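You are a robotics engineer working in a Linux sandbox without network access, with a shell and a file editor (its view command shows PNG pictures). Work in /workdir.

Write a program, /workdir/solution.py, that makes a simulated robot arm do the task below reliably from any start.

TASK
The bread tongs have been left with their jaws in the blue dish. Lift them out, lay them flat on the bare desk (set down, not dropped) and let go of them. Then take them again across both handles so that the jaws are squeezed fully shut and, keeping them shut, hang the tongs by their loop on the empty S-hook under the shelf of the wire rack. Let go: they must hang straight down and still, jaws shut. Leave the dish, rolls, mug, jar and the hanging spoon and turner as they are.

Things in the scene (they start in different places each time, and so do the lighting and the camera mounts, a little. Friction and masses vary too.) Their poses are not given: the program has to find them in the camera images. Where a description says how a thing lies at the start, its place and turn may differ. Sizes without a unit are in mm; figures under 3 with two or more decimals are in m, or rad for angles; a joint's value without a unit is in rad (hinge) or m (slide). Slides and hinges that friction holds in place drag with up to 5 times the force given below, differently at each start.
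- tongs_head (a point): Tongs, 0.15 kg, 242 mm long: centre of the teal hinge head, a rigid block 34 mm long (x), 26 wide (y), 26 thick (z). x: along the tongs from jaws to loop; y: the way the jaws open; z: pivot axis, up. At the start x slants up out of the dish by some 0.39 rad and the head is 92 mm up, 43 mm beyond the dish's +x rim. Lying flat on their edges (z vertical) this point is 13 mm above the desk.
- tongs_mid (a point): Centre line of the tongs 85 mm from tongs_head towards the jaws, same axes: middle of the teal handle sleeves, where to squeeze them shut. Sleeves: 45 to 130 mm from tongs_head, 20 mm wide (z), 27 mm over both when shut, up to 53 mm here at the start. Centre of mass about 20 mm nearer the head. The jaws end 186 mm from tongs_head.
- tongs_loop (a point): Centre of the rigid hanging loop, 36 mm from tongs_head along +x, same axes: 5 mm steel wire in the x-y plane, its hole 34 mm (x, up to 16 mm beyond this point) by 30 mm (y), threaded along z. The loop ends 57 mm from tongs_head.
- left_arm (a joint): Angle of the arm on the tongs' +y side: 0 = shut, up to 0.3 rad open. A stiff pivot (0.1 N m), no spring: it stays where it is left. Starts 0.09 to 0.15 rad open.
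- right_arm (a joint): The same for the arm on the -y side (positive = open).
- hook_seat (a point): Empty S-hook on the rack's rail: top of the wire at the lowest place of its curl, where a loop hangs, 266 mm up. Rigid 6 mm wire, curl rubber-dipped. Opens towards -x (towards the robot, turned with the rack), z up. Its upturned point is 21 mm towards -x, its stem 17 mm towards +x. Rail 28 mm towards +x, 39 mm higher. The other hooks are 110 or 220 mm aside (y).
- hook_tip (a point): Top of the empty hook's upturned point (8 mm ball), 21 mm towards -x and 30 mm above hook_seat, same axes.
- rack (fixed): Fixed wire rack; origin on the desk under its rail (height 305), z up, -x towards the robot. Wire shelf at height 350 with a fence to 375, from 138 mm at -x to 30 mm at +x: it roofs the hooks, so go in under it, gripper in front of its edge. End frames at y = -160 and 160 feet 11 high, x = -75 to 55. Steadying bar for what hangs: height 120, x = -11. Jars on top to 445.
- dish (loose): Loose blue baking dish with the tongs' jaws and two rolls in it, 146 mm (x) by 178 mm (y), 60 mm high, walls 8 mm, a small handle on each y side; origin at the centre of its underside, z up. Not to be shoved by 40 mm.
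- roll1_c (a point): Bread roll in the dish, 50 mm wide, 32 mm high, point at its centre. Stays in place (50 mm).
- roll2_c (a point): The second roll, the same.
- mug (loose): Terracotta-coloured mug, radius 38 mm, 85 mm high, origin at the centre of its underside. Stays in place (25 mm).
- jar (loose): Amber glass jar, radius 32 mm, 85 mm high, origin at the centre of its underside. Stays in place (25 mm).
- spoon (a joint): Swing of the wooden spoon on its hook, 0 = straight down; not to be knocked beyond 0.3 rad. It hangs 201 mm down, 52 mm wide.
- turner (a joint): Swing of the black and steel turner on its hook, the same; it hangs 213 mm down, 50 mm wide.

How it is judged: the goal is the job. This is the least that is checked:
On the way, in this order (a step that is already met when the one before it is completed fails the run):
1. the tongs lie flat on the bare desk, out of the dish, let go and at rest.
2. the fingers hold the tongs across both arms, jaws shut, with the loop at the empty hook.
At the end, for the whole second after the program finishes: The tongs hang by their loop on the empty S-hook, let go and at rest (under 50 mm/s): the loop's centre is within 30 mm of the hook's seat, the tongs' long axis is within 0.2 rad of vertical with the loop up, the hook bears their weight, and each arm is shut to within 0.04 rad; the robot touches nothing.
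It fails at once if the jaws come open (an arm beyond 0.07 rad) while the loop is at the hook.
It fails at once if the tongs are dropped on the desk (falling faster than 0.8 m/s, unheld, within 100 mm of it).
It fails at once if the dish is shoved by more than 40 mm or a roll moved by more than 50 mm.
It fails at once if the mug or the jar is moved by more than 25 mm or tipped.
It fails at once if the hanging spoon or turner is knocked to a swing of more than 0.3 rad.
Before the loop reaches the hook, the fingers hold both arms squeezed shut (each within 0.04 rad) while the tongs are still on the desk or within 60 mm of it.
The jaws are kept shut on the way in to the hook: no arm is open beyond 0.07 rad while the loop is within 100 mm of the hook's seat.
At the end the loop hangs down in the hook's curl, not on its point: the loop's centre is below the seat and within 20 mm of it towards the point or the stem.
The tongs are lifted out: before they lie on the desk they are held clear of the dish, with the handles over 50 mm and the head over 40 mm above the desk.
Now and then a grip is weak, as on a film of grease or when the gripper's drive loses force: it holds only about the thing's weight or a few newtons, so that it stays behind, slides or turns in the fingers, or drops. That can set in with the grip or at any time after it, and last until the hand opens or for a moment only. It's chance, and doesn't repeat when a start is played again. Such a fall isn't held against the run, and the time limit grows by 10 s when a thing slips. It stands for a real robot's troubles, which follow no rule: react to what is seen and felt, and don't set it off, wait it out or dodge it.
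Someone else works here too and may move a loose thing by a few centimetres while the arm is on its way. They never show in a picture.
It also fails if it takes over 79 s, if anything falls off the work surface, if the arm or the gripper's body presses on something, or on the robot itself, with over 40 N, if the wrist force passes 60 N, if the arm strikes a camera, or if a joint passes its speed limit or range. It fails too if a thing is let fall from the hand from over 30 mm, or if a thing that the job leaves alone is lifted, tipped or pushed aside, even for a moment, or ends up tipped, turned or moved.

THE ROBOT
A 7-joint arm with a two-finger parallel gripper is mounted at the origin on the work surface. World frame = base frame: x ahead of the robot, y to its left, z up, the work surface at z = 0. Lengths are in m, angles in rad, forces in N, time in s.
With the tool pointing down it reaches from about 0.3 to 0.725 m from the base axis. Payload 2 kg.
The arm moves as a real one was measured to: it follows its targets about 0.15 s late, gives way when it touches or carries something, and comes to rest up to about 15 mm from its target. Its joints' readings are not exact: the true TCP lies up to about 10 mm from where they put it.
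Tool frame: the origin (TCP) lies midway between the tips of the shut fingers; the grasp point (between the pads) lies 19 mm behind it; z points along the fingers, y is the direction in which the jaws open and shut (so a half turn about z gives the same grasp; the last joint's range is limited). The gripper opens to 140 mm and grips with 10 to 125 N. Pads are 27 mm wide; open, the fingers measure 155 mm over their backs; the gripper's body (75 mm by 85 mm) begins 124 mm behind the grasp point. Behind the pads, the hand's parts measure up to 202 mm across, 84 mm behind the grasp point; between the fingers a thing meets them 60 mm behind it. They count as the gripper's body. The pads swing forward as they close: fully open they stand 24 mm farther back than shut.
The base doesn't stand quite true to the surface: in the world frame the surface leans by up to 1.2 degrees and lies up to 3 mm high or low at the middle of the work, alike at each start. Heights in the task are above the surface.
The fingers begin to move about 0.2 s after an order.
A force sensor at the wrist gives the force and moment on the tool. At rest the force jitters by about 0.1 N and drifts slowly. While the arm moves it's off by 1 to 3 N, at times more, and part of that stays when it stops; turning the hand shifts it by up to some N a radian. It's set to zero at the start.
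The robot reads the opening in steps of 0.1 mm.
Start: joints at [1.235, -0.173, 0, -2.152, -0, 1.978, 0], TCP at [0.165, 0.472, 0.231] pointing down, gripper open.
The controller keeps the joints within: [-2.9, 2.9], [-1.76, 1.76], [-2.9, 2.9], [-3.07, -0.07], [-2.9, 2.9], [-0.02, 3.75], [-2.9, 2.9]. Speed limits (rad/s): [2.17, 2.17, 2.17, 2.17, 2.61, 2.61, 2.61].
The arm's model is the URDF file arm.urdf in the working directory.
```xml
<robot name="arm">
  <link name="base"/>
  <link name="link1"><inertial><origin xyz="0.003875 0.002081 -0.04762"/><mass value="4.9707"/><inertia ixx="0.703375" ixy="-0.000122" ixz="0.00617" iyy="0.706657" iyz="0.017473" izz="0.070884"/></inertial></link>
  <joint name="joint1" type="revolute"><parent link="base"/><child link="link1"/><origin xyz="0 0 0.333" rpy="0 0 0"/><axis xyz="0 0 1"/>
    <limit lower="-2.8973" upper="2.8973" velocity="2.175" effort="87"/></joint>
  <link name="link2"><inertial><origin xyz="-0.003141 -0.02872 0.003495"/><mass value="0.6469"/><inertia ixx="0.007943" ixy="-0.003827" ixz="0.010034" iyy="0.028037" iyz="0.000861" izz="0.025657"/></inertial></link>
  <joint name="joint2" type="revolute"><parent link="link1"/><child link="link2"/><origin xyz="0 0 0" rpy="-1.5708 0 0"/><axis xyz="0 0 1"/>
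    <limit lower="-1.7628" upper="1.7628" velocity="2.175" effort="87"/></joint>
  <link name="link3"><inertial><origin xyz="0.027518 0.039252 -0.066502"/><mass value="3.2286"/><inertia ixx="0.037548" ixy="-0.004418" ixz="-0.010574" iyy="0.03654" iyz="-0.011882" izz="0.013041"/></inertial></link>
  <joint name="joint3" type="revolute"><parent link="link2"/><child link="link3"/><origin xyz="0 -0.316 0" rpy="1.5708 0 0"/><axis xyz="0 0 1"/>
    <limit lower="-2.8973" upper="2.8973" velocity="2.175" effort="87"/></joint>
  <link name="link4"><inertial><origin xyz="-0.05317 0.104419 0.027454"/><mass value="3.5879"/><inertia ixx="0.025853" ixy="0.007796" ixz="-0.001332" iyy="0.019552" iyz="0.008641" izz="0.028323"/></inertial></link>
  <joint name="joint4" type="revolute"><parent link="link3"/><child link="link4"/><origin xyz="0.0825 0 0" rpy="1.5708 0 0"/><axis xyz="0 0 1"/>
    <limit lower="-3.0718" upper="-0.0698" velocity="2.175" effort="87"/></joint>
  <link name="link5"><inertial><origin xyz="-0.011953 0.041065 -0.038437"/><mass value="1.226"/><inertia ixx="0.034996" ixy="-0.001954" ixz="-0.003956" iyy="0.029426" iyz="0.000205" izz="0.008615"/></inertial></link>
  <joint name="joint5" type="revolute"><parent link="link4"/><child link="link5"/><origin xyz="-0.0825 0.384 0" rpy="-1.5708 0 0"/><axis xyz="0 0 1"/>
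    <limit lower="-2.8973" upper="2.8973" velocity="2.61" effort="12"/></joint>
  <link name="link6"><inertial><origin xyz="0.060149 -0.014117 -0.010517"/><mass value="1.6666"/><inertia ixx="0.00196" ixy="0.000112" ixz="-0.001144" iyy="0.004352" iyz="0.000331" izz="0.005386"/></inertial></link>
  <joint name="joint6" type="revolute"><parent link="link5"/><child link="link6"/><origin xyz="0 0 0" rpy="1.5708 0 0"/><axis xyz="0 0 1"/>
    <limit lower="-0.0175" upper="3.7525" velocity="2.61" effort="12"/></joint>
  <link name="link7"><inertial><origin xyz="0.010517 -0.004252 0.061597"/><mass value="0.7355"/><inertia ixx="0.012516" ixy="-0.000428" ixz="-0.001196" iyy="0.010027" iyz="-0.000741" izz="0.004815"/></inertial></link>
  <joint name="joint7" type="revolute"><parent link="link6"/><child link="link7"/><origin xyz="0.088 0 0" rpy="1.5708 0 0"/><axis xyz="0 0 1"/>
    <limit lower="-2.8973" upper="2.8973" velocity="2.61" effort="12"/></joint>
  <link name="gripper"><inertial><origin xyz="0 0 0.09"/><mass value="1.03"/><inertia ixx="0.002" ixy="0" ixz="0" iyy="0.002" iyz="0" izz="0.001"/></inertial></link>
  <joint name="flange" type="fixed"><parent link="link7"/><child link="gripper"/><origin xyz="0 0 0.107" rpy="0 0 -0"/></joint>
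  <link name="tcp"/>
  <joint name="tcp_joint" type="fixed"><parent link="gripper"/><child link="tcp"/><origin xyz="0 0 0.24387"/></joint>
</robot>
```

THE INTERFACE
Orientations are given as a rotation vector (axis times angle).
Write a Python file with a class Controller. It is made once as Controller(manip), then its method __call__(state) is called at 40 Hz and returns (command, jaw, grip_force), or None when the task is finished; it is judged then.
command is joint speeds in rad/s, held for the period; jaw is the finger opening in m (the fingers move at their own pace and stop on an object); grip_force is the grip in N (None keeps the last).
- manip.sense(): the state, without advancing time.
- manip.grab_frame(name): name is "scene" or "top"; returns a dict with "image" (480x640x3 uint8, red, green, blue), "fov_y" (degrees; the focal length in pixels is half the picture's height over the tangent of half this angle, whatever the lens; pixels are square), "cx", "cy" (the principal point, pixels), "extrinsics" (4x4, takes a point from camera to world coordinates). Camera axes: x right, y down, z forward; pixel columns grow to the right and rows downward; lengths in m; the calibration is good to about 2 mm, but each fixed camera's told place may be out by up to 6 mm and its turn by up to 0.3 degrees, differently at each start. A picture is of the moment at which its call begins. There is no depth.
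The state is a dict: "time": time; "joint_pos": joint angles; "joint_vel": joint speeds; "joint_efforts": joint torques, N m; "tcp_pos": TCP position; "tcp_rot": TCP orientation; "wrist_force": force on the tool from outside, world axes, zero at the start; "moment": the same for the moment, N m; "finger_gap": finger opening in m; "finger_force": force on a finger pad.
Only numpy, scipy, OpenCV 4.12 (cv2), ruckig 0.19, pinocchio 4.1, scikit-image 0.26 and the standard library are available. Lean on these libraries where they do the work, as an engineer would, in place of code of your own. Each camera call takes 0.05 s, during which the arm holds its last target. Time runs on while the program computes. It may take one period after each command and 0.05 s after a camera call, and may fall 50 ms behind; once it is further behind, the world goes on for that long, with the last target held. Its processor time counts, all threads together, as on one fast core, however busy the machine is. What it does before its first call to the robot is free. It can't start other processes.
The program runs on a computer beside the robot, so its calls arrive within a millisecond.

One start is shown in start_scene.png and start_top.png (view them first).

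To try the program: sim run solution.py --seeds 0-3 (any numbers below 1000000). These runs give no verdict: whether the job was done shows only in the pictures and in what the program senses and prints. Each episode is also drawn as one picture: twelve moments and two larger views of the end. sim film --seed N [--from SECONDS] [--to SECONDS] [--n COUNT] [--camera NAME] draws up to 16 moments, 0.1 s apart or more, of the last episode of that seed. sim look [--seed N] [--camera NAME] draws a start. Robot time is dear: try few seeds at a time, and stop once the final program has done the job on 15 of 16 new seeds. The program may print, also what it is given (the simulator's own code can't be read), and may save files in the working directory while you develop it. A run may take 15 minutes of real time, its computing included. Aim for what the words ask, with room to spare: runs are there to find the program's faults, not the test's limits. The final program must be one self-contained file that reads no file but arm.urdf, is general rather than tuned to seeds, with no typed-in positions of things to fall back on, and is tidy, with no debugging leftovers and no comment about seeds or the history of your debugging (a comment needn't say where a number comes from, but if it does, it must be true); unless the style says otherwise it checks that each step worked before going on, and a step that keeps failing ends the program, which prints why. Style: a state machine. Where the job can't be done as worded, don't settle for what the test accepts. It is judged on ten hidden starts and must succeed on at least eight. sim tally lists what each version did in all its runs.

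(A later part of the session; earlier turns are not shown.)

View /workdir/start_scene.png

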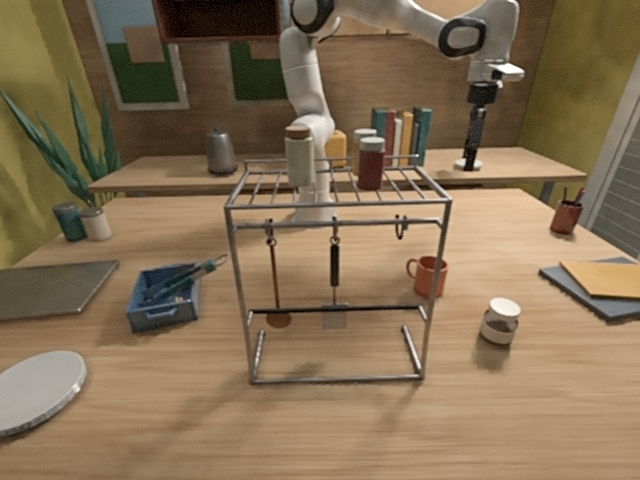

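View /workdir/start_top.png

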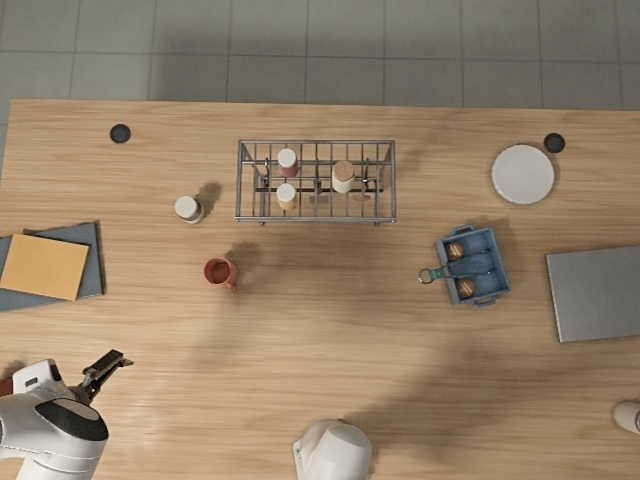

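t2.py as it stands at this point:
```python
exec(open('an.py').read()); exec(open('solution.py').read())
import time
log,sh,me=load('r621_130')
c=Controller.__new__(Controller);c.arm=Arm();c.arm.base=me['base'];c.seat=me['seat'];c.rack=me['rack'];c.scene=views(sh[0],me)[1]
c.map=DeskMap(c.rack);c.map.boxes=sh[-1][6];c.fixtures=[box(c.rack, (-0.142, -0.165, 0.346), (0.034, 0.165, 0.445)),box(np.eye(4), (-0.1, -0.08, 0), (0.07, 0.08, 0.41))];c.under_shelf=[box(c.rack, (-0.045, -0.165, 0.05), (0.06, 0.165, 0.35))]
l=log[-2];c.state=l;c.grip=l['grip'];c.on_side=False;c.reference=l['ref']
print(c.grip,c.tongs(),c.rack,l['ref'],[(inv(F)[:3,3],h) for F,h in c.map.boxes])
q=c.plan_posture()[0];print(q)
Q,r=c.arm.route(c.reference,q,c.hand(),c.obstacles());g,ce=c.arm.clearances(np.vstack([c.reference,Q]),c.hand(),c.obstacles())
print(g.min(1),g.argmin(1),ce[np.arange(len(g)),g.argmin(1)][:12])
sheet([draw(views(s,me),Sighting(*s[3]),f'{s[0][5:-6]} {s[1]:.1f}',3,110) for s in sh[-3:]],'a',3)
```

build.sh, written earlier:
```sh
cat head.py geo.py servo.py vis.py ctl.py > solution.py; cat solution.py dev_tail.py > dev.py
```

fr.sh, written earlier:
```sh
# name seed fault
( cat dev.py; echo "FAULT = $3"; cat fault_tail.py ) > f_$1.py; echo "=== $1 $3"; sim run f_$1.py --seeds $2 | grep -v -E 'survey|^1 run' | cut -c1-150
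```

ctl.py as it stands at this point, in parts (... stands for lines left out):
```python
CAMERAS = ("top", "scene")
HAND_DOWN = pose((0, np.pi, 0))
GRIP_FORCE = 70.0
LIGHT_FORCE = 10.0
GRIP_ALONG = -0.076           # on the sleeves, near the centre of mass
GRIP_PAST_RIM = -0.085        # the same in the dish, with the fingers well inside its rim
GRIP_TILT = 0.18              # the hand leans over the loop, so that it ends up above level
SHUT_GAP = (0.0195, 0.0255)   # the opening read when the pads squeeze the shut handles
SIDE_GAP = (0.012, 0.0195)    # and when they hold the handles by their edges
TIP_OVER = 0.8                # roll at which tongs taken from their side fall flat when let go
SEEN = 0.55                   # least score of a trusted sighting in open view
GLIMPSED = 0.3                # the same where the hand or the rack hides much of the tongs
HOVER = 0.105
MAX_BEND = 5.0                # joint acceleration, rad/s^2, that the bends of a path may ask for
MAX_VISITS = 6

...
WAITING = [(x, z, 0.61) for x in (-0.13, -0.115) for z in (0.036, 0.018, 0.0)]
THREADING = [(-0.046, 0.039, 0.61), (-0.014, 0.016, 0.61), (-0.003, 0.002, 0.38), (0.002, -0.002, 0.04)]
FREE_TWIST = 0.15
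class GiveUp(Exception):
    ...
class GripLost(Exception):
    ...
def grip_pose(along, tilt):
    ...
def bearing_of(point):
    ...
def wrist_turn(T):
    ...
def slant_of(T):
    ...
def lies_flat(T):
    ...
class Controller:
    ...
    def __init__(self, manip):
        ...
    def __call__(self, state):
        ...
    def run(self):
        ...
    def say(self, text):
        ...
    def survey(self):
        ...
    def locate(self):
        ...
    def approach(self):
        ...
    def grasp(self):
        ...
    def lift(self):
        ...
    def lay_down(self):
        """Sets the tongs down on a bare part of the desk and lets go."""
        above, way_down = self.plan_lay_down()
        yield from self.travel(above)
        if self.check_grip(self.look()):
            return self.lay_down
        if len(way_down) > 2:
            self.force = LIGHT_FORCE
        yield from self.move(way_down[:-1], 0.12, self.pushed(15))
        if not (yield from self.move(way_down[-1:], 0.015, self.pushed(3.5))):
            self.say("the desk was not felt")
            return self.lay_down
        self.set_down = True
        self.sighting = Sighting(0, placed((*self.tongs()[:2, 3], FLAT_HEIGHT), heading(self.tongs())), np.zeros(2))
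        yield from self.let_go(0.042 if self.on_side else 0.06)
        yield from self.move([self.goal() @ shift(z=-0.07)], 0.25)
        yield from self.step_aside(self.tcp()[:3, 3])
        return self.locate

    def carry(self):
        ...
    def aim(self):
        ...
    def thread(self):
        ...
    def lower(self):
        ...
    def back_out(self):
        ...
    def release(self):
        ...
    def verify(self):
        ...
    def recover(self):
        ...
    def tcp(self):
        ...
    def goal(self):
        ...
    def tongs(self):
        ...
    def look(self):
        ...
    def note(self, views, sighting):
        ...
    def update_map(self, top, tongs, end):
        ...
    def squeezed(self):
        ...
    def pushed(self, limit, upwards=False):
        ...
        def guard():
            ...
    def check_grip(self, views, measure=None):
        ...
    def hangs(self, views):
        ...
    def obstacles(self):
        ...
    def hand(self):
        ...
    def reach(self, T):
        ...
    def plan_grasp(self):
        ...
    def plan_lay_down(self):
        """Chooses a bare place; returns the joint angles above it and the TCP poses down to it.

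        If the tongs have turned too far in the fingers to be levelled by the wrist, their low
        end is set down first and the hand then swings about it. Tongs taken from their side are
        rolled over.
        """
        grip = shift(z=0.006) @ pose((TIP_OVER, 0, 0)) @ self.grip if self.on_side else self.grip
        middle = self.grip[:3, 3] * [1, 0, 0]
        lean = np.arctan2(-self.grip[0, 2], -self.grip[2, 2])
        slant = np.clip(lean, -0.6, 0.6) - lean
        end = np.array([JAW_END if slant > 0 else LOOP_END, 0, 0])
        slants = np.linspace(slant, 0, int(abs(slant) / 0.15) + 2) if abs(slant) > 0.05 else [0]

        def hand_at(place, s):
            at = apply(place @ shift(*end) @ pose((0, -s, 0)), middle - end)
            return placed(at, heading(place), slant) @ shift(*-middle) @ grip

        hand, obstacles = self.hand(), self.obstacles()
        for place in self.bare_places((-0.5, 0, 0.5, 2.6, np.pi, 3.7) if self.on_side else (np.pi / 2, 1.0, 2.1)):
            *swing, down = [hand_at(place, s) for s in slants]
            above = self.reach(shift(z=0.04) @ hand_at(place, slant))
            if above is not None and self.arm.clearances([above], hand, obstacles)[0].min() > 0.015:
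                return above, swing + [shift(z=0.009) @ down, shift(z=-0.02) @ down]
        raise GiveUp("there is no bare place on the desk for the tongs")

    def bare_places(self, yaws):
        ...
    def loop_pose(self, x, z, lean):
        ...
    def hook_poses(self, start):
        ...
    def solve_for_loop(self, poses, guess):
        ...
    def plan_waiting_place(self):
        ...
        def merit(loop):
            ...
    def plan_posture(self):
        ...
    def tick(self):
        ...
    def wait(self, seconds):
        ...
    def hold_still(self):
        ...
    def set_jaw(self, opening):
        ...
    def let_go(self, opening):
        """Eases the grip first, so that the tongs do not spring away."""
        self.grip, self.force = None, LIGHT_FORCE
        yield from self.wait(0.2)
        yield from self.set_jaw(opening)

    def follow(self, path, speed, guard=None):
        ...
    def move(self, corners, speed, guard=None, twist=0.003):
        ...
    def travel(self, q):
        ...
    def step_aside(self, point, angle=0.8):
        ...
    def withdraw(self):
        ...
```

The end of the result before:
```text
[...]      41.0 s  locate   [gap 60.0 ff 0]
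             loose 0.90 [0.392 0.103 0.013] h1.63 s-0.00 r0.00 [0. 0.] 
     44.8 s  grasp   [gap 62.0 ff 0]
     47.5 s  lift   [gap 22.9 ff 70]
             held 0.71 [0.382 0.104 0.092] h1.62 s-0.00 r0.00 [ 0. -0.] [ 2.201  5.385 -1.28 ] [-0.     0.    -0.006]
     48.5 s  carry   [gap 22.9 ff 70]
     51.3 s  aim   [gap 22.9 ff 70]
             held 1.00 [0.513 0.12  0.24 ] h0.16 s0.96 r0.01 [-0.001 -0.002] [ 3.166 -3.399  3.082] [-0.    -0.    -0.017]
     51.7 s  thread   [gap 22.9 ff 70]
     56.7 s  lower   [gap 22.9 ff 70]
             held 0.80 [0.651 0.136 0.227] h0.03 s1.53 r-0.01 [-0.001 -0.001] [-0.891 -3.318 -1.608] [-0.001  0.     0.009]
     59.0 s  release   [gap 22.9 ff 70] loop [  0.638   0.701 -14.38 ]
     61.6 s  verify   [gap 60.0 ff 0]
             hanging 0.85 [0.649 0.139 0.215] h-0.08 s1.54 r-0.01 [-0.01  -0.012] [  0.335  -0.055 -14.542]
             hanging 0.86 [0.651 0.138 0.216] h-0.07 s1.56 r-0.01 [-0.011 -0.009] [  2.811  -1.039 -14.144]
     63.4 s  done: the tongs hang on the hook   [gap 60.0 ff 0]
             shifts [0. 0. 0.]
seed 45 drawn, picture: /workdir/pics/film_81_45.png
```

```bash
cd /workdir && cat > piv_tail.py <<'E'
_gp = grip_pose
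def grip_pose(along, tilt):
    c = _last[0]
    return _gp(ALONG if c.set_down and not getattr(c, 'lifted2', 0) else along, tilt)
_Dev = Controller
class Controller(_Dev):
    def __call__(s, st):
        out = super().__call__(st)
        if s.laid_flat and s.tag == 'lift': s.lifted2 = 1
        if out and getattr(s, 'lifted2', 0) and not getattr(s, 'over', 0):
            if s.tag in ('lay_down', 'thread', 'recover'): s.over = 1
            return out[0], out[1], 10.0
        return out
E
cat > mov_tail.py <<'E'
_fl = find_loose_tongs; _cnt = [0]
def find_loose_tongs(views, boxes):
    s = _fl(views, boxes); _cnt[0] += 1
    if _cnt[0] <= 2: s = Sighting(s.score, shift(*MOVES[_cnt[0] - 1]) @ s.pose @ pose((0, 0, 0.0)), s.angles)
    return s
E
F='survey|^1 run|printed'
(cat dev.py; echo "ALONG=-0.005"; cat piv_tail.py) > f_a.py; sim run f_a.py --seeds 51 | grep -vE "$F" | cut -c1-150 | tail -n +16
(cat dev.py; echo "MOVES=[(0.025,-0.025),(-0.03,0.02)]"; cat mov_tail.py) > f_b.py; sim run f_b.py --seeds 52 | grep -vE "$F"| cut -c1-150
sh fr.sh c 46 "('thread',1,.85,.15,.031)" | tail -n +26
```

```text
             moved 0.68 [ 0.39  -0.001  0.014] h1.59 s0.00 r0.00 [-0.003 -0.003] 
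     15.7 s  grasp   [gap 62.0 ff 0]
     18.5 s  lift   [gap 23.2 ff 70]
             held 0.76 [ 0.377 -0.     0.092] h1.61 s0.00 r0.00 [-0.002 -0.002] [ 0.97   7.668 -0.526] [-0.    -0.001  0.008]
     19.4 s  carry   [gap 23.2 ff 70]
     22.6 s  aim   [gap 23.2 ff 70]
             held 0.77 [ 0.508 -0.119  0.234] h-0.14 s0.95 r-0.01 [-0.002 -0.001] [-2.789  0.812  4.724] [-0.    0.    0.01]
     22.9 s  thread   [gap 23.2 ff 70]
     28.0 s  lower   [gap 23.2 ff 70]
             held 0.80 [ 0.643 -0.141  0.226] h-0.38 s1.53 r-0.01 [-0.001 -0.   ] [-1.627 -7.2    5.296] [0.    0.    0.007]
     30.4 s  release   [gap 23.2 ff 70] loop [  0.591  -0.705 -15.707]
     32.9 s  verify   [gap 60.0 ff 0]
             hanging 0.88 [ 0.65  -0.136  0.214] h-0.27 s1.52 r-0.04 [-0.013 -0.003] [  2.14    1.132 -16.185]
             hanging 0.87 [ 0.65  -0.136  0.214] h-0.27 s1.52 r-0.04 [-0.016 -0.006] [  2.211   1.207 -16.136]
     34.6 s  done: the tongs hang on the hook   [gap 60.0 ff 0]
             shifts [3. 0. 0.]
seed 51 drawn, picture: /workdir/pics/film_82_51.png
seed 52: ran (39.99 s, 3.87 s of it while the program computed)
  peaks (forces smoothed over 0.04 s; joint_speed as a share of its limit): {'wrist_N': 9.4, 'joint_speed': 0.58}
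      0.0 s  locate   [gap 140.0 ff 0]
             loose 0.95 [ 0.419 -0.258  0.09 ] h1.65 s0.40 r-0.02 [0.099 0.085] 
      0.3 s  approach   [gap 123.9 ff 0]
             log/r694_136
             moved 0.96 [ 0.419 -0.258  0.09 ] h1.63 s0.40 r-0.04 [0.099 0.085] 
      3.6 s  the tongs are no longer where they were   [gap 74.9 ff 0]
      3.6 s  approach   [gap 74.9 ff 0]
             moved 0.92 [ 0.419 -0.258  0.09 ] h1.63 s0.40 r-0.05 [0.099 0.085] 
      4.9 s  grasp   [gap 74.9 ff 0]
      7.6 s  lift   [gap 23.4 ff 69]
             held 0.85 [ 0.417 -0.252  0.17 ] h1.63 s0.40 r0.01 [-0.001 -0.002] [ 2.66  -0.647 -1.807] [-0.001 -0.    -0.014]
      8.6 s  lay_down   [gap 23.4 ff 68]
             held 0.60 [0.367 0.004 0.055] h1.55 s-0.00 r-0.00 [-0.001 -0.002] [1.066 5.151 1.876] [-0.     0.001 -0.014]
     15.5 s  locate   [gap 60.0 ff 0]
             loose 0.99 [0.362 0.003 0.013] h1.58 s0.00 r-0.00 [-0.001 -0.001] 
     15.5 s  approach   [gap 60.0 ff 0]
             moved 0.74 [0.368 0.002 0.012] h1.51 s0.00 r0.00 [-0.001 -0.001] 
     17.3 s  the tongs are no longer where they were   [gap 62.0 ff 0]
     17.3 s  approach   [gap 62.0 ff 0]
             moved 0.71 [0.356 0.003 0.012] h1.63 s0.00 r0.00 [-0.     0.001] 
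     18.6 s  the tongs are no longer where they were   [gap 62.0 ff 0]
     18.6 s  approach   [gap 62.0 ff 0]
             moved 0.67 [0.357 0.004 0.012] h1.64 s0.00 r0.00 [0.001 0.001] 
     19.9 s  grasp   [gap 62.0 ff 0]
     22.6 s  lift   [gap 23.2 ff 70]
             held 0.62 [0.346 0.006 0.09 ] h1.62 s0.00 r0.00 [-0.002 -0.002] [ 1.796  6.067 -2.91 ] [-0.     0.    -0.016]
     23.6 s  carry   [gap 23.2 ff 70]
     26.8 s  aim   [gap 23.2 ff 70]
             held 0.85 [0.553 0.161 0.235] h-0.24 s0.96 r0.01 [-0.002 -0.002] [-5.228 -7.804  4.959] [ 0.     0.    -0.021]
     27.2 s  thread   [gap 23.2 ff 70]
     32.2 s  lower   [gap 23.2 ff 70]
             held 0.67 [0.687 0.139 0.221] h-0.33 s1.53 r0.00 [-0.002 -0.002] [-7.003 -1.283  8.391] [ 0.     0.    -0.002]
     34.4 s  release   [gap 23.2 ff 70] loop [ -0.778   0.453 -18.105]
     36.9 s  verify   [gap 60.0 ff 0]
             hanging 0.83 [0.696 0.137 0.213] h-0.28 s1.55 r-0.01 [-0.015 -0.007] [  1.973   0.874 -17.489]
             hanging 0.81 [0.696 0.137 0.213] h-0.28 s1.55 r-0.01 [-0.014 -0.007] [  2.044   0.942 -17.486]
     38.6 s  done: the tongs hang on the hook   [gap 60.0 ff 0]
             shifts [1. 2. 2.]
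seed 52 drawn, picture: /workdir/pics/film_83_52.png
             hanging 0.28 [0.652 0.069 0.215] h0.25 s1.48 r0.09 [0.013 0.012] [  4.407  -0.53  -14.951]
     26.1 s  the tongs do not hang on the hook   [gap 60.0 ff 0]
     29.1 s  locate   [gap 60.0 ff 0]
             loose 0.94 [0.614 0.091 0.021] h1.70 s0.04 r1.00 [-0. -0.] 
     31.4 s  grasp   [gap 62.0 ff 0]
     34.2 s  lift   [gap 16.9 ff 70]
     36.4 s  lay_down   [gap 16.9 ff 70]
     42.8 s  locate   [gap 42.0 ff 0]
             loose 0.98 [0.407 0.101 0.022] h1.97 s0.05 r1.00 [-0. -0.] 
     45.1 s  grasp   [gap 62.0 ff 0]
     47.9 s  lift   [gap 16.8 ff 69]
     48.8 s  lay_down   [gap 16.8 ff 69]
     55.9 s  locate   [gap 42.0 ff 0]
             loose 0.95 [0.415 0.1   0.015] h1.16 s0.01 r1.00 [-0. -0.] 
     60.1 s  grasp   [gap 62.0 ff 0]
     62.9 s  lift   [gap 17.1 ff 70]
     63.9 s  lay_down   [gap 17.1 ff 69]
     70.9 s  locate   [gap 42.0 ff 0]
             loose 0.98 [0.411 0.097 0.017] h1.09 s0.03 r1.00 [-0. -0.] 
     72.8 s  grasp   [gap 62.0 ff 0]
     75.5 s  lift   [gap 17.0 ff 69]
     76.5 s  lay_down   [gap 17.0 ff 69]
seed 46 drawn, picture: /workdir/pics/film_84_46.png
```

```bash
cd /workdir && sim film --seed 46 --from 39.6 --to 41.2 --n 16 --camera scene; python - <<'E'
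exec(open('an.py').read())
trace('r649_67',39.6,41.3,4)
import glob,os
f=max(glob.glob('pics/part*'),key=os.path.getmtime);im=cv2.imread(f);print(f,im.shape)
E
```

```text
picture: /workdir/pics/part_2_46.png
39.62 lay_down  [438.4 103.8  23.2] [0.1 0.1 2.2] [-0.1  0.2 -1.2] [-1.93 -0.22  0.03] 16.9 69.8
39.72 lay_down  [438.  103.8  20.2] [-0.3  0.1  0.7] [-0.2 -0.4 -0.5] [-1.96 -0.23  0.04] 16.9 69.8
39.82 lay_down  [337.9  53.7  15.3] [ 0.3 -0.3 -0.2] [-2.  -0.9  5.9] [-0.34  0.62  0.58] 16.9 76.3
39.92 lay_down  [337.8  53.8  15.5] [ 0.3 -0.2 -0.1] [-0.9 -1.4  4.5] [-0.89  0.36  0.4 ] 16.9 74.7
40.02 lay_down  [337.8  53.8  15.5] [ 0.3 -0.2 -0.1] [-1.  -1.4  4.5] [-0.87  0.37  0.4 ] 16.9 74.7
40.12 lay_down  [337.8  53.8  15.5] [ 0.3 -0.2 -0.1] [-1.  -1.5  4.3] [-0.89  0.39  0.41] 16.9 74.7
40.22 lay_down  [335.7  57.4  18.9] [-1.8  3.4  3.3] [-1.6  0.1 14.6] [1.98 1.04 0.48] 32.8 9.8
40.32 lay_down  [334.3  60.5  23. ] [-3.2  6.5  7.4] [-2.   1.7  2.9] [-0.52  0.37  0.39] 41.9 1.9
40.42 lay_down  [334.2  60.3  22.6] [-3.3  6.3  7. ] [-0.8  2.9  6.1] [0.6  0.35 0.12] 41.9 3.0
40.52 lay_down  [334.3  60.2  22.5] [-3.2  6.2  7. ] [-1.3  3.7  6.9] [0.93 0.52 0.23] 41.9 3.3
40.62 lay_down  [334.4  60.   22.4] [-3.2  6.1  6.8] [-1.9  4.6  7.4] [1.25 0.69 0.32] 41.9 3.5
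40.72 lay_down  [335.   58.9  22.6] [-2.9  7.5  4.6] [-1.8  6.5  4.9] [0.97 0.64 0.34] 41.9 2.7
40.82 lay_down  [338.7  46.9  23.4] [-0.6  4.4 -2.8] [ 0.1  3.7 -0.3] [-1.46 -0.13  0.06] 42.0 0.0
40.92 lay_down  [345.6  22.6  28.5] [  4.   -6.2 -10.4] [ 0.5 -2.1 -0.5] [-1.77 -0.22 -0.02] 42.0 0.0
41.02 lay_down  [348.7   5.4  43.2] [ 5.  -9.7 -8.3] [ 0.5 -1.9 -0.6] [-1.67 -0.18 -0.01] 42.0 0.0
41.12 lay_down  [349.1  -2.   57.8] [ 3.9 -7.8 -2.3] [ 0.6 -3.1  1.9] [-1.58 -0.18  0.02] 42.0 0.0
41.22 lay_down  [348.1  -0.8  64.2] [ 2.4 -3.9  1.5] [ 0.2 -0.2  2.1] [-1.47 -0.14  0.05] 42.0 0.0
pics/part_2_46.png (900, 1200, 3)
```

```bash
cd /workdir && sim film --seed 46 --from 39.9 --to 41.0 --n 4 --camera scene;  sim film --seed 46 --from 40.1 --to 41.0 --n 4 --camera top; python -c "
import cv2,numpy as np
a=cv2.imread('pics/part_3_46.png');b=cv2.imread('pics/part_4_46.png');print(a.shape,b.shape)
cv2.imwrite('pics/a.png',np.vstack([a,b]))"
```

View /workdir/pics/a.png

```text
picture: /workdir/pics/part_3_46.png
picture: /workdir/pics/part_4_46.png
(900, 1200, 3) (900, 1200, 3)
```

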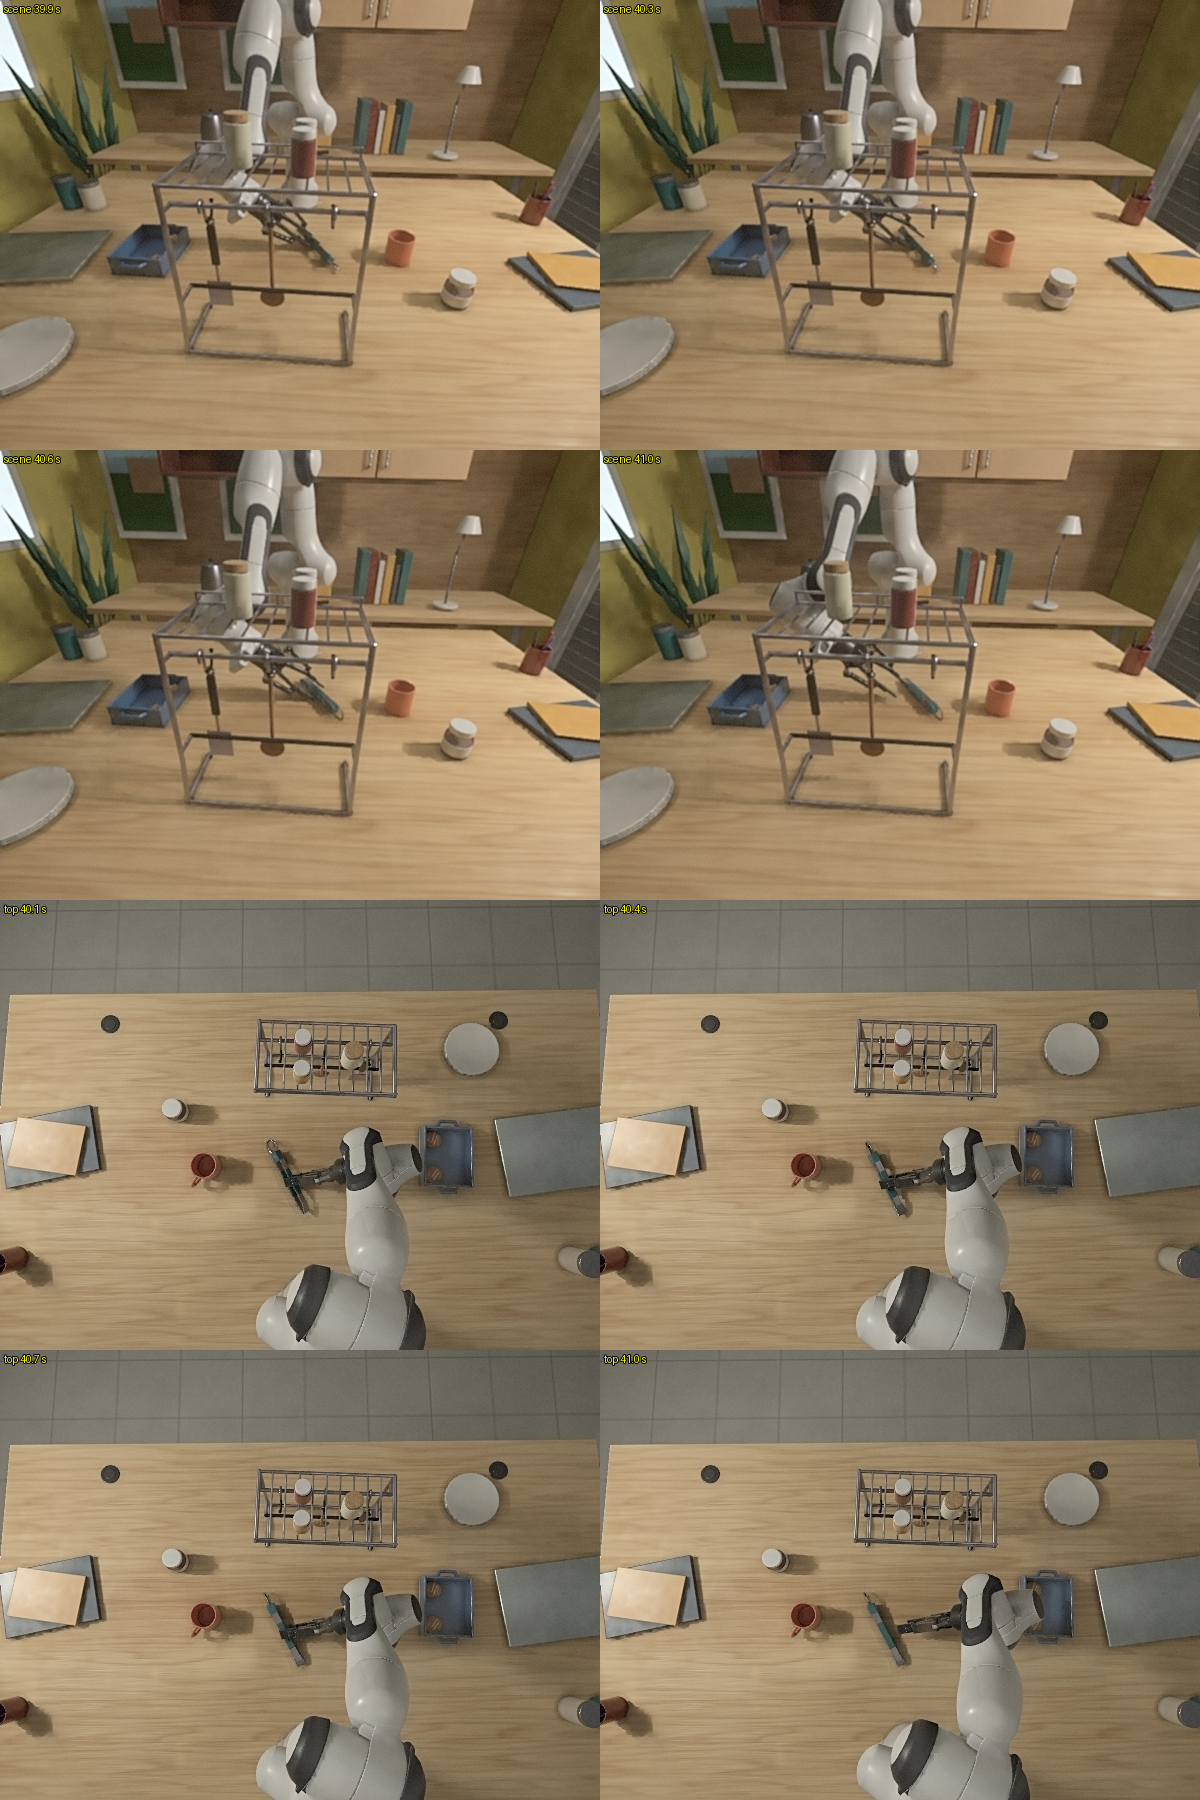

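```bash
cd /workdir && python - <<'E'
s=open('ctl.py').read()
def R(a,b):
    global s
    assert s.count(a)==1,a
    s=s.replace(a,b)
R("""        yield from self.let_go(0.042 if self.on_side else 0.06)
""","""        yield from self.let_go(0.025 if self.on_side else 0.06)
        if self.on_side:    # the upper finger wipes them flat as the hand leaves sideways
            yield from self.move([shift(*-0.05 * self.goal()[:2, 2]) @ self.goal()], 0.06)
""")
R("TIP_OVER = 0.8                # roll at which tongs taken from their side fall flat when let go","TIP_OVER = 0.9                # roll with which tongs taken from their side are set down")
R("""        if len(way_down) > 2:
            self.force = LIGHT_FORCE
""","")
R('"""Eases the grip first, so that the tongs do not spring away."""','"""Lets the arm settle and opens the fingers with little force."""')
open('ctl.py','w').write(s)
E
sh build.sh; sed -i "s/if out and getattr(s, 'lifted2', 0) and not/if out and s.laid_flat and not/" piv_tail.py
F='survey|^1 run|printed'
(cat dev.py; echo "ALONG=-0.005"; cat piv_tail.py; echo "Controller.squeezed=lambda s: s.state['finger_gap']>.015") > f_a.py; sim run f_a.py --seeds 51 | grep -vE "$F" | cut -c1-150 | tail -n +16
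sh fr.sh c 46 "('thread',1,.85,.15,.031)" | tail -n +26
```

```text
             moved 0.73 [ 0.388 -0.001  0.013] h1.60 s0.00 r0.00 [-0.002 -0.002] 
     15.8 s  grasp   [gap 62.0 ff 0]
     18.5 s  lift   [gap 26.2 ff 9]
             18.53 finger force 9.4 gap 0.0262
     19.0 s  recover   [gap 4.9 ff 0]
     19.0 s  the tongs slipped out of the fingers   [gap 4.9 ff 0]
             18.98 finger force 0.0 gap 0.0049
     21.8 s  locate   [gap 60.0 ff 0]
             loose 0.78 [ 0.382 -0.001  0.013] h1.57 s-0.00 r0.00 [0.001 0.001] 
     21.8 s  approach   [gap 60.0 ff 0]
             moved 0.59 [ 0.382 -0.002  0.015] h1.58 s0.00 r0.00 [0.002 0.002] 
     23.8 s  grasp   [gap 62.1 ff 0]
     26.5 s  lift   [gap 26.4 ff 11]
             26.52 finger force 11.4 gap 0.0264
             held 0.70 [0.371 0.002 0.092] h1.56 s0.00 r0.00 [-0.    -0.001] [ 2.08   6.746 -0.969] [-0.    -0.    -0.019]
     27.5 s  carry   [gap 26.4 ff 11]
     30.8 s  aim   [gap 26.4 ff 11]
             held 0.86 [ 0.507 -0.121  0.238] h-0.16 s0.96 r0.02 [-0.    -0.002] [-3.355 -0.458  6.662] [ 0.    0.   -0.02]
     31.1 s  thread   [gap 26.4 ff 11]
             31.67 finger force 74.1 gap 0.0230
     36.2 s  lower   [gap 23.0 ff 74]
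             held 0.79 [ 0.645 -0.143  0.225] h-0.02 s1.53 r0.01 [-0.001 -0.002] [-2.814 -6.972  5.805] [-0.    -0.    -0.013]
     38.9 s  release   [gap 23.0 ff 74] loop [ -0.311  -0.555 -17.503]
     41.5 s  verify   [gap 60.0 ff 0]
             hanging 0.89 [ 0.651 -0.136  0.213] h0.06 s1.54 r-0.02 [-0.019 -0.014] [  2.37    1.081 -16.756]
             hanging 0.89 [ 0.651 -0.136  0.213] h0.07 s1.54 r-0.02 [-0.017 -0.015] [  2.652   1.087 -16.543]
     43.2 s  done: the tongs hang on the hook   [gap 60.0 ff 0]
             shifts [2. 0. 0.]
seed 51 drawn, picture: /workdir/pics/film_85_51.png
             hanging 0.28 [0.649 0.071 0.216] h0.22 s1.49 r0.08 [0.024 0.021] [  0.195   0.913 -14.533]
     26.1 s  the tongs do not hang on the hook   [gap 60.0 ff 0]
     29.1 s  locate   [gap 60.0 ff 0]
             loose 0.91 [0.612 0.091 0.021] h1.72 s0.05 r1.00 [-0. -0.] 
     31.4 s  grasp   [gap 62.0 ff 0]
     34.1 s  lift   [gap 17.0 ff 70]
     36.4 s  lay_down   [gap 17.0 ff 70]
     43.7 s  locate   [gap 25.0 ff 0]
             loose 0.71 [0.389 0.033 0.013] h1.07 s0.00 r0.00 [-0.001 -0.001] 
     47.6 s  grasp   [gap 62.0 ff 0]
     50.3 s  lift   [gap 23.2 ff 69]
             held 0.60 [0.386 0.036 0.091] h1.06 s-0.00 r0.00 [-0.001 -0.002] [ 1.812  0.69  -1.185] [ 0.    -0.    -0.014]
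     51.3 s  carry   [gap 23.2 ff 69]
     54.2 s  aim   [gap 23.2 ff 69]
             held 0.90 [0.515 0.122 0.253] h0.08 s0.96 r0.01 [-0.002 -0.003] [-1.367 -1.755  0.637] [-0.    -0.    -0.016]
     54.6 s  thread   [gap 23.2 ff 69]
     59.7 s  lower   [gap 23.2 ff 69]
             held 0.76 [0.641 0.065 0.22 ] h-0.08 s1.53 r-0.01 [-0.002 -0.001] [-7.985 -3.04   9.607] [-0.   -0.    0.01]
     61.9 s  release   [gap 23.2 ff 69] loop [  0.12    0.178 -18.081]
     64.5 s  verify   [gap 60.0 ff 0]
             hanging 0.91 [0.654 0.068 0.215] h-0.09 s1.52 r-0.04 [-0.011 -0.008] [  5.722   2.652 -14.847]
             hanging 0.92 [0.654 0.068 0.215] h-0.09 s1.52 r-0.04 [-0.012 -0.008] [  5.663   2.649 -14.971]
     66.2 s  done: the tongs hang on the hook   [gap 60.0 ff 0]
             shifts [2. 0. 0.]
seed 46 drawn, picture: /workdir/pics/film_86_46.png
```

```bash
cd /workdir && F='survey|^1 run|printed'
(cat dev.py; echo "ALONG=-0.127"; cat piv_tail.py; echo "Controller.squeezed=lambda s: s.state['finger_gap']>.015") > f_a.py; sim run f_a.py --seeds 53 | grep -vE "$F" | cut -c1-150 | tail -n +16
```

```text
             moved 0.68 [ 0.383 -0.024  0.013] h1.68 s0.00 r0.00 [-0. -0.] 
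     16.1 s  grasp   [gap 62.0 ff 0]
     18.8 s  lift   [gap 26.4 ff 12]
             18.82 finger force 12.1 gap 0.0264
             held 0.59 [ 0.379 -0.021  0.092] h1.67 s0.00 r0.00 [-0.    -0.001] [ 0.922 -1.81  -0.423] [ 0.    -0.    -0.017]
     19.8 s  carry   [gap 26.4 ff 12]
     22.6 s  aim   [gap 26.4 ff 12]
             held 0.91 [0.508 0.154 0.237] h0.21 s0.96 r0.02 [-0.001 -0.002] [-3.579 -5.769  3.851] [ 0.     0.001 -0.032]
     22.9 s  thread   [gap 26.4 ff 12]
             23.30 finger force 72.4 gap 0.0229
     28.4 s  lower   [gap 22.9 ff 71]
             held 0.66 [0.653 0.156 0.227] h0.05 s1.53 r-0.00 [-0.001 -0.001] [-0.483 -3.078 -1.576] [-0.     0.     0.001]
     30.6 s  release   [gap 22.9 ff 71] loop [ -0.006   0.215 -13.049]
     33.2 s  verify   [gap 60.0 ff 0]
             hanging 0.73 [0.651 0.159 0.215] h-0.08 s1.54 r-0.03 [-0.007 -0.01 ] [  0.4     1.032 -15.336]
             hanging 0.73 [0.65  0.159 0.215] h-0.13 s1.55 r-0.02 [-0.008 -0.011] [  0.175   0.89  -14.575]
     34.9 s  done: the tongs hang on the hook   [gap 60.0 ff 0]
             shifts [0. 1. 0.]
seed 53 drawn, picture: /workdir/pics/film_87_53.png
```

```bash
cd /workdir && F='survey|^1 run|printed'; sed -i "s/return out\[0\], out\[1\], 10.0/s.kk = getattr(s, 'kk', 0) + (s.tag == 'carry'); return (out[0], JAW, 10.0) if 0 < s.kk < 40 else out/" piv_tail.py
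(cat dev.py; echo "ALONG=-0.115;JAW=0.0268"; cat piv_tail.py) > f_a.py; sim run f_a.py --seeds 53 | grep -vE "$F" | cut -c1-150 | tail -n +16
```

```text
             moved 0.73 [ 0.383 -0.022  0.013] h1.69 s0.00 r0.00 [0. 0.] 
     16.3 s  grasp   [gap 62.0 ff 0]
     19.0 s  lift   [gap 23.1 ff 69]
             held 0.65 [ 0.38  -0.019  0.092] h1.67 s0.00 r0.00 [-0.001 -0.002] [ 2.459 -0.916 -0.347] [ 0.     0.    -0.011]
     19.9 s  carry   [gap 23.1 ff 68]
             20.70 finger force 14.8 gap 0.0260
             21.68 finger force 52.5 gap 0.0240
     22.9 s  aim   [gap 23.0 ff 68]
             held 0.86 [0.535 0.161 0.205] h0.21 s0.59 r0.01 [-0.    -0.002] [-15.006  -3.888 -50.158] [-0.004  0.374 -0.021]
     23.2 s  the tongs have slid or turned in the fingers   [gap 23.0 ff 69]
     23.2 s  lay_down   [gap 23.0 ff 69]
             held 0.68 [0.396 0.132 0.055] h1.57 s0.00 r0.00 [-0. -0.] [6.122 3.928 2.747] [-0.    -0.001  0.005]
     30.8 s  locate   [gap 60.0 ff 0]
             loose 0.94 [0.396 0.131 0.013] h1.54 s0.00 r0.00 [0.012 0.021] 
     30.8 s  approach   [gap 60.0 ff 0]
             moved 0.75 [0.395 0.131 0.013] h1.55 s0.00 r0.00 [0.012 0.021] 
     32.6 s  grasp   [gap 64.4 ff 0]
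     35.3 s  lift   [gap 23.1 ff 70]
             held 0.63 [0.389 0.133 0.092] h1.53 s-0.00 r0.00 [ 0.    -0.001] [ 2.392  3.42  -0.222] [ 0.     0.    -0.014]
     36.3 s  carry   [gap 23.1 ff 69]
     39.3 s  aim   [gap 23.1 ff 69]
             held 0.83 [0.508 0.157 0.238] h0.23 s0.96 r0.02 [-0.001 -0.003] [-0.678 -2.308  4.644] [ 0.    -0.002 -0.025]
     39.6 s  thread   [gap 23.1 ff 69]
     44.7 s  lower   [gap 23.1 ff 69]
             held 0.65 [0.647 0.157 0.222] h0.05 s1.54 r0.00 [0. 0.] [-5.432 -2.012  4.292] [-0.    -0.001 -0.001]
     46.8 s  release   [gap 23.1 ff 70] loop [ -0.243   0.376 -16.54 ]
     49.4 s  verify   [gap 60.0 ff 0]
             hanging 0.71 [0.653 0.16  0.215] h0.12 s1.54 r-0.02 [-0.012 -0.005] [  3.727   0.966 -15.321]
             hanging 0.72 [0.654 0.159 0.215] h0.11 s1.55 r-0.02 [-0.009 -0.011] [  3.844   0.689 -14.915]
     51.2 s  done: the tongs hang on the hook   [gap 60.0 ff 0]
             shifts [0. 1. 0.]
seed 53 drawn, picture: /workdir/pics/film_88_53.png
```

```bash
cd /workdir && F='survey|^1 run|printed'; sed -i "s/s.kk < 40/s.kk < 75/" piv_tail.py
(cat dev.py; echo "ALONG=-0.122;JAW=0.0268"; cat piv_tail.py) > f_a.py; sim run f_a.py --seeds 54 | grep -vE "$F" | cut -c1-150 | sed -n '1,2p;16,$p'
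```

```text
seed 54: ran (25.21 s, 3.08 s of it while the program computed)
  peaks (forces smoothed over 0.04 s; joint_speed as a share of its limit): {'wrist_N': 6.55, 'joint_speed': 0.68}
             moved 0.65 [ 0.358 -0.075  0.012] h1.67 s0.00 r0.00 [0. 0.] 
     16.4 s  grasp   [gap 62.0 ff 0]
     19.3 s  lift   [gap 22.6 ff 69]
             held 0.65 [ 0.358 -0.071  0.092] h1.66 s0.00 r0.00 [-0.001 -0.001] [ 1.525 -3.229 -1.05 ] [-0. -0. -0.]
     20.2 s  carry   [gap 22.6 ff 68]
             21.00 finger force 15.7 gap 0.0259
             22.85 finger force 45.5 gap 0.0238
     22.9 s  aim   [gap 22.2 ff 69]
             held 0.79 [0.519 0.185 0.044] h0.16 s-0.82 r0.00 [-0.  0.] [-197.538   -0.002 -154.139] [0.006 1.783 0.003]
     23.2 s  the tongs have slid or turned in the fingers   [gap 22.2 ff 68]
     23.2 s  lay_down   [gap 22.2 ff 68]
     23.2 s  stopped: there is no bare place on the desk for the tongs   [gap 22.2 ff 68]
             shifts [0. 0. 0.]
seed 54 drawn, picture: /workdir/pics/film_89_54.png
```

```bash
cd /workdir && N=$(ls -t log | head -1) && cat > t2.py <<E
exec(open('an.py').read()); exec(open('solution.py').read())
import time
log,sh,me=load('$N')
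c=Controller.__new__(Controller);c.arm=Arm();c.arm.base=me['base'];c.seat=me['seat'];c.rack=me['rack'];c.scene=views(sh[0],me)[1]
c.map=DeskMap(c.rack);c.map.boxes=sh[-1][6];c.fixtures=[box(c.rack, (-0.142, -0.165, 0.346), (0.034, 0.165, 0.445)),box(np.eye(4), (-0.1, -0.08, 0), (0.07, 0.08, 0.41))];c.under_shelf=[box(c.rack, (-0.045, -0.165, 0.05), (0.06, 0.165, 0.35))]
l=log[-1];c.state=l;c.grip=l['grip'];c.on_side=False;c.reference=l['ref']
print(c.grip)
_r=c.reach
def r(T):
    q=_r(T)
    if q is None: print('none',T[:3,2:].T.ravel(),wrist_turn(T))
    else: g=c.arm.clearances([q],c.hand(),c.obstacles())[0][0];print(q,g.min(),g.argmin())
    return q
c.reach=r
print(c.plan_lay_down())
E
python t2.py 2>&1 | head -24
```

```text
[[ 0.032  0.006  0.999 -0.117]
 [-0.001  1.    -0.006  0.001]
 [-0.999 -0.001  0.032  0.008]
 [ 0.     0.     0.     1.   ]]
[-0.769  1.625  0.029 -1.354  1.098  0.483  0.34 ] -0.26368290988726906 2
none [ 0.006  0.511  0.86   0.369 -0.079  0.115] 1.3631848425818696
[-0.795  1.6    0.017 -1.424  0.988  0.492  0.242] -0.26368899073646185 2
none [ 0.006  0.511  0.86   0.369 -0.104  0.115] 1.2994107036128275
[-0.84   1.619  0.017 -1.366  1.002  0.464  0.308] -0.2636888697035234 2
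none [ 0.006  0.511  0.86   0.369 -0.129  0.115] 1.2378520323823512
none [ 0.006  0.511  0.86   0.339 -0.104  0.115] 1.2764158918173347
none [ 0.006  0.511  0.86   0.369 -0.154  0.115] 1.1788353337246242
none [ 0.006  0.511  0.86   0.339 -0.129  0.115] 1.210519660296618
none [ 0.006  0.511  0.86   0.399 -0.104  0.115] 1.3191869146049076
none [ 0.006  0.511  0.86   0.399 -0.129  0.115] 1.2614953176194597
none [ 0.006  0.511  0.86   0.399 -0.079  0.115] 1.378669811179261
none [ 0.006  0.511  0.86   0.399 -0.154  0.115] 1.2058802294204245
none [ 0.006  0.511  0.86   0.399 -0.054  0.115] 1.4395906872912043
none [ 0.006  0.511  0.86   0.399 -0.179  0.115] 1.152555810628484
none [ 0.006  0.511  0.86   0.339 -0.154  0.115] 1.147771980249761
none [ 0.006  0.511  0.86   0.369 -0.179  0.115] 1.1225906065222322
none [ 0.006  0.511  0.86   0.399 -0.204  0.115] 1.1016672383837136
none [ 0.006  0.511  0.86   0.339 -0.179  0.115] 1.0884096270082209
none [ 0.006  0.511  0.86   0.369 -0.204  0.115] 1.0692571541385156
```

```bash
cd /workdir && sed -i 's/lean = np.arctan2(-self.grip\[0, 2\], /lean = np.arctan2(self.grip[0, 2], /' ctl.py && sh build.sh && python t2.py | head -8;  F='survey|^1 run|printed'
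(cat dev.py; echo "ALONG=-0.11;JAW=0.0268"; cat piv_tail.py) > f_a.py; sim run f_a.py --seeds 54 | grep -vE "$F" | cut -c1-150 | sed -n '1,2p;16,$p'
```

```text
[[ 0.032  0.006  0.999 -0.117]
 [-0.001  1.    -0.006  0.001]
 [-0.999 -0.001  0.032  0.008]
 [ 0.     0.     0.     1.   ]]
[-0.262 -0.448 -0.011 -2.559  0.584  1.874  1.058] 0.05101386774047885 16
(array([-0.262, -0.448, -0.011, -2.559,  0.584,  1.874,  1.058]), [array([[ 0.001, -1.   ,  0.006,  0.369],
       [-0.825,  0.002,  0.565,  0.071],
       [-0.565, -0.006, -0.825,  0.164],
seed 54: ran (51.98 s, 3.96 s of it while the program computed)
  peaks (forces smoothed over 0.04 s; joint_speed as a share of its limit): {'wrist_N': 13.09, 'joint_speed': 0.66}
             moved 0.67 [ 0.358 -0.075  0.012] h1.66 s0.00 r0.00 [0. 0.] 
     15.9 s  grasp   [gap 62.0 ff 0]
     18.7 s  lift   [gap 22.6 ff 69]
             held 0.64 [ 0.357 -0.071  0.092] h1.66 s0.00 r0.00 [-0.002 -0.002] [ 2.003 -2.954 -0.866] [-0.    -0.    -0.007]
     19.6 s  carry   [gap 22.6 ff 69]
             20.29 finger force 16.2 gap 0.0259
             22.14 finger force 51.3 gap 0.0240
     22.2 s  aim   [gap 22.9 ff 68]
             held 0.74 [0.505 0.182 0.05 ] h0.18 s-1.01 r0.00 [-0.001 -0.   ] [-206.402    0.423 -137.093] [0.012 1.975 0.006]
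     22.5 s  the tongs have slid or turned in the fingers   [gap 22.9 ff 68]
     22.5 s  lay_down   [gap 22.9 ff 68]
             route room 0.006
             held 0.55 [0.367 0.139 0.092] h1.57 s-1.19 r-0.01 [ 0. -0.] [13.68   1.487 -2.905] [ 0.   -0.   -0.01]
     30.3 s  locate   [gap 60.0 ff 0]
             loose 0.80 [0.377 0.083 0.013] h1.57 s0.00 r0.00 [0. 0.] 
     30.3 s  approach   [gap 60.0 ff 0]
             moved 0.57 [0.377 0.084 0.013] h1.56 s0.00 r0.00 [0.001 0.001] 
     32.0 s  grasp   [gap 62.0 ff 0]
     34.8 s  lift   [gap 22.9 ff 69]
             held 0.61 [0.369 0.087 0.091] h1.57 s-0.00 r0.00 [-0.001 -0.001] [ 4.62   3.468 -1.939] [-0.     0.     0.001]
     35.7 s  carry   [gap 22.9 ff 69]
     38.6 s  aim   [gap 22.9 ff 69]
             held 0.82 [0.51  0.184 0.232] h0.18 s0.95 r0.02 [-0.    -0.001] [-0.845 -1.779 -2.705] [-0.    -0.    -0.025]
     38.9 s  thread   [gap 22.9 ff 69]
     43.9 s  lower   [gap 22.9 ff 70]
             held 0.58 [0.639 0.186 0.221] h0.07 s1.53 r0.01 [-0.002 -0.002] [-7.266 -5.303  6.529] [-0.001 -0.001 -0.01 ]
     46.3 s  release   [gap 22.9 ff 70] loop [ -0.066   0.172 -18.462]
     48.9 s  verify   [gap 60.0 ff 0]
             hanging 0.73 [0.643 0.194 0.213] h-0.12 s1.55 r-0.01 [-0.011 -0.008] [ -2.005   3.226 -16.682]
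             hanging 0.72 [0.643 0.194 0.213] h-0.12 s1.55 r-0.01 [-0.012 -0.008] [ -1.754   3.081 -17.076]
     50.6 s  done: the tongs hang on the hook   [gap 60.0 ff 0]
             shifts [0. 0. 0.]
seed 54 drawn, picture: /workdir/pics/film_90_54.png
```

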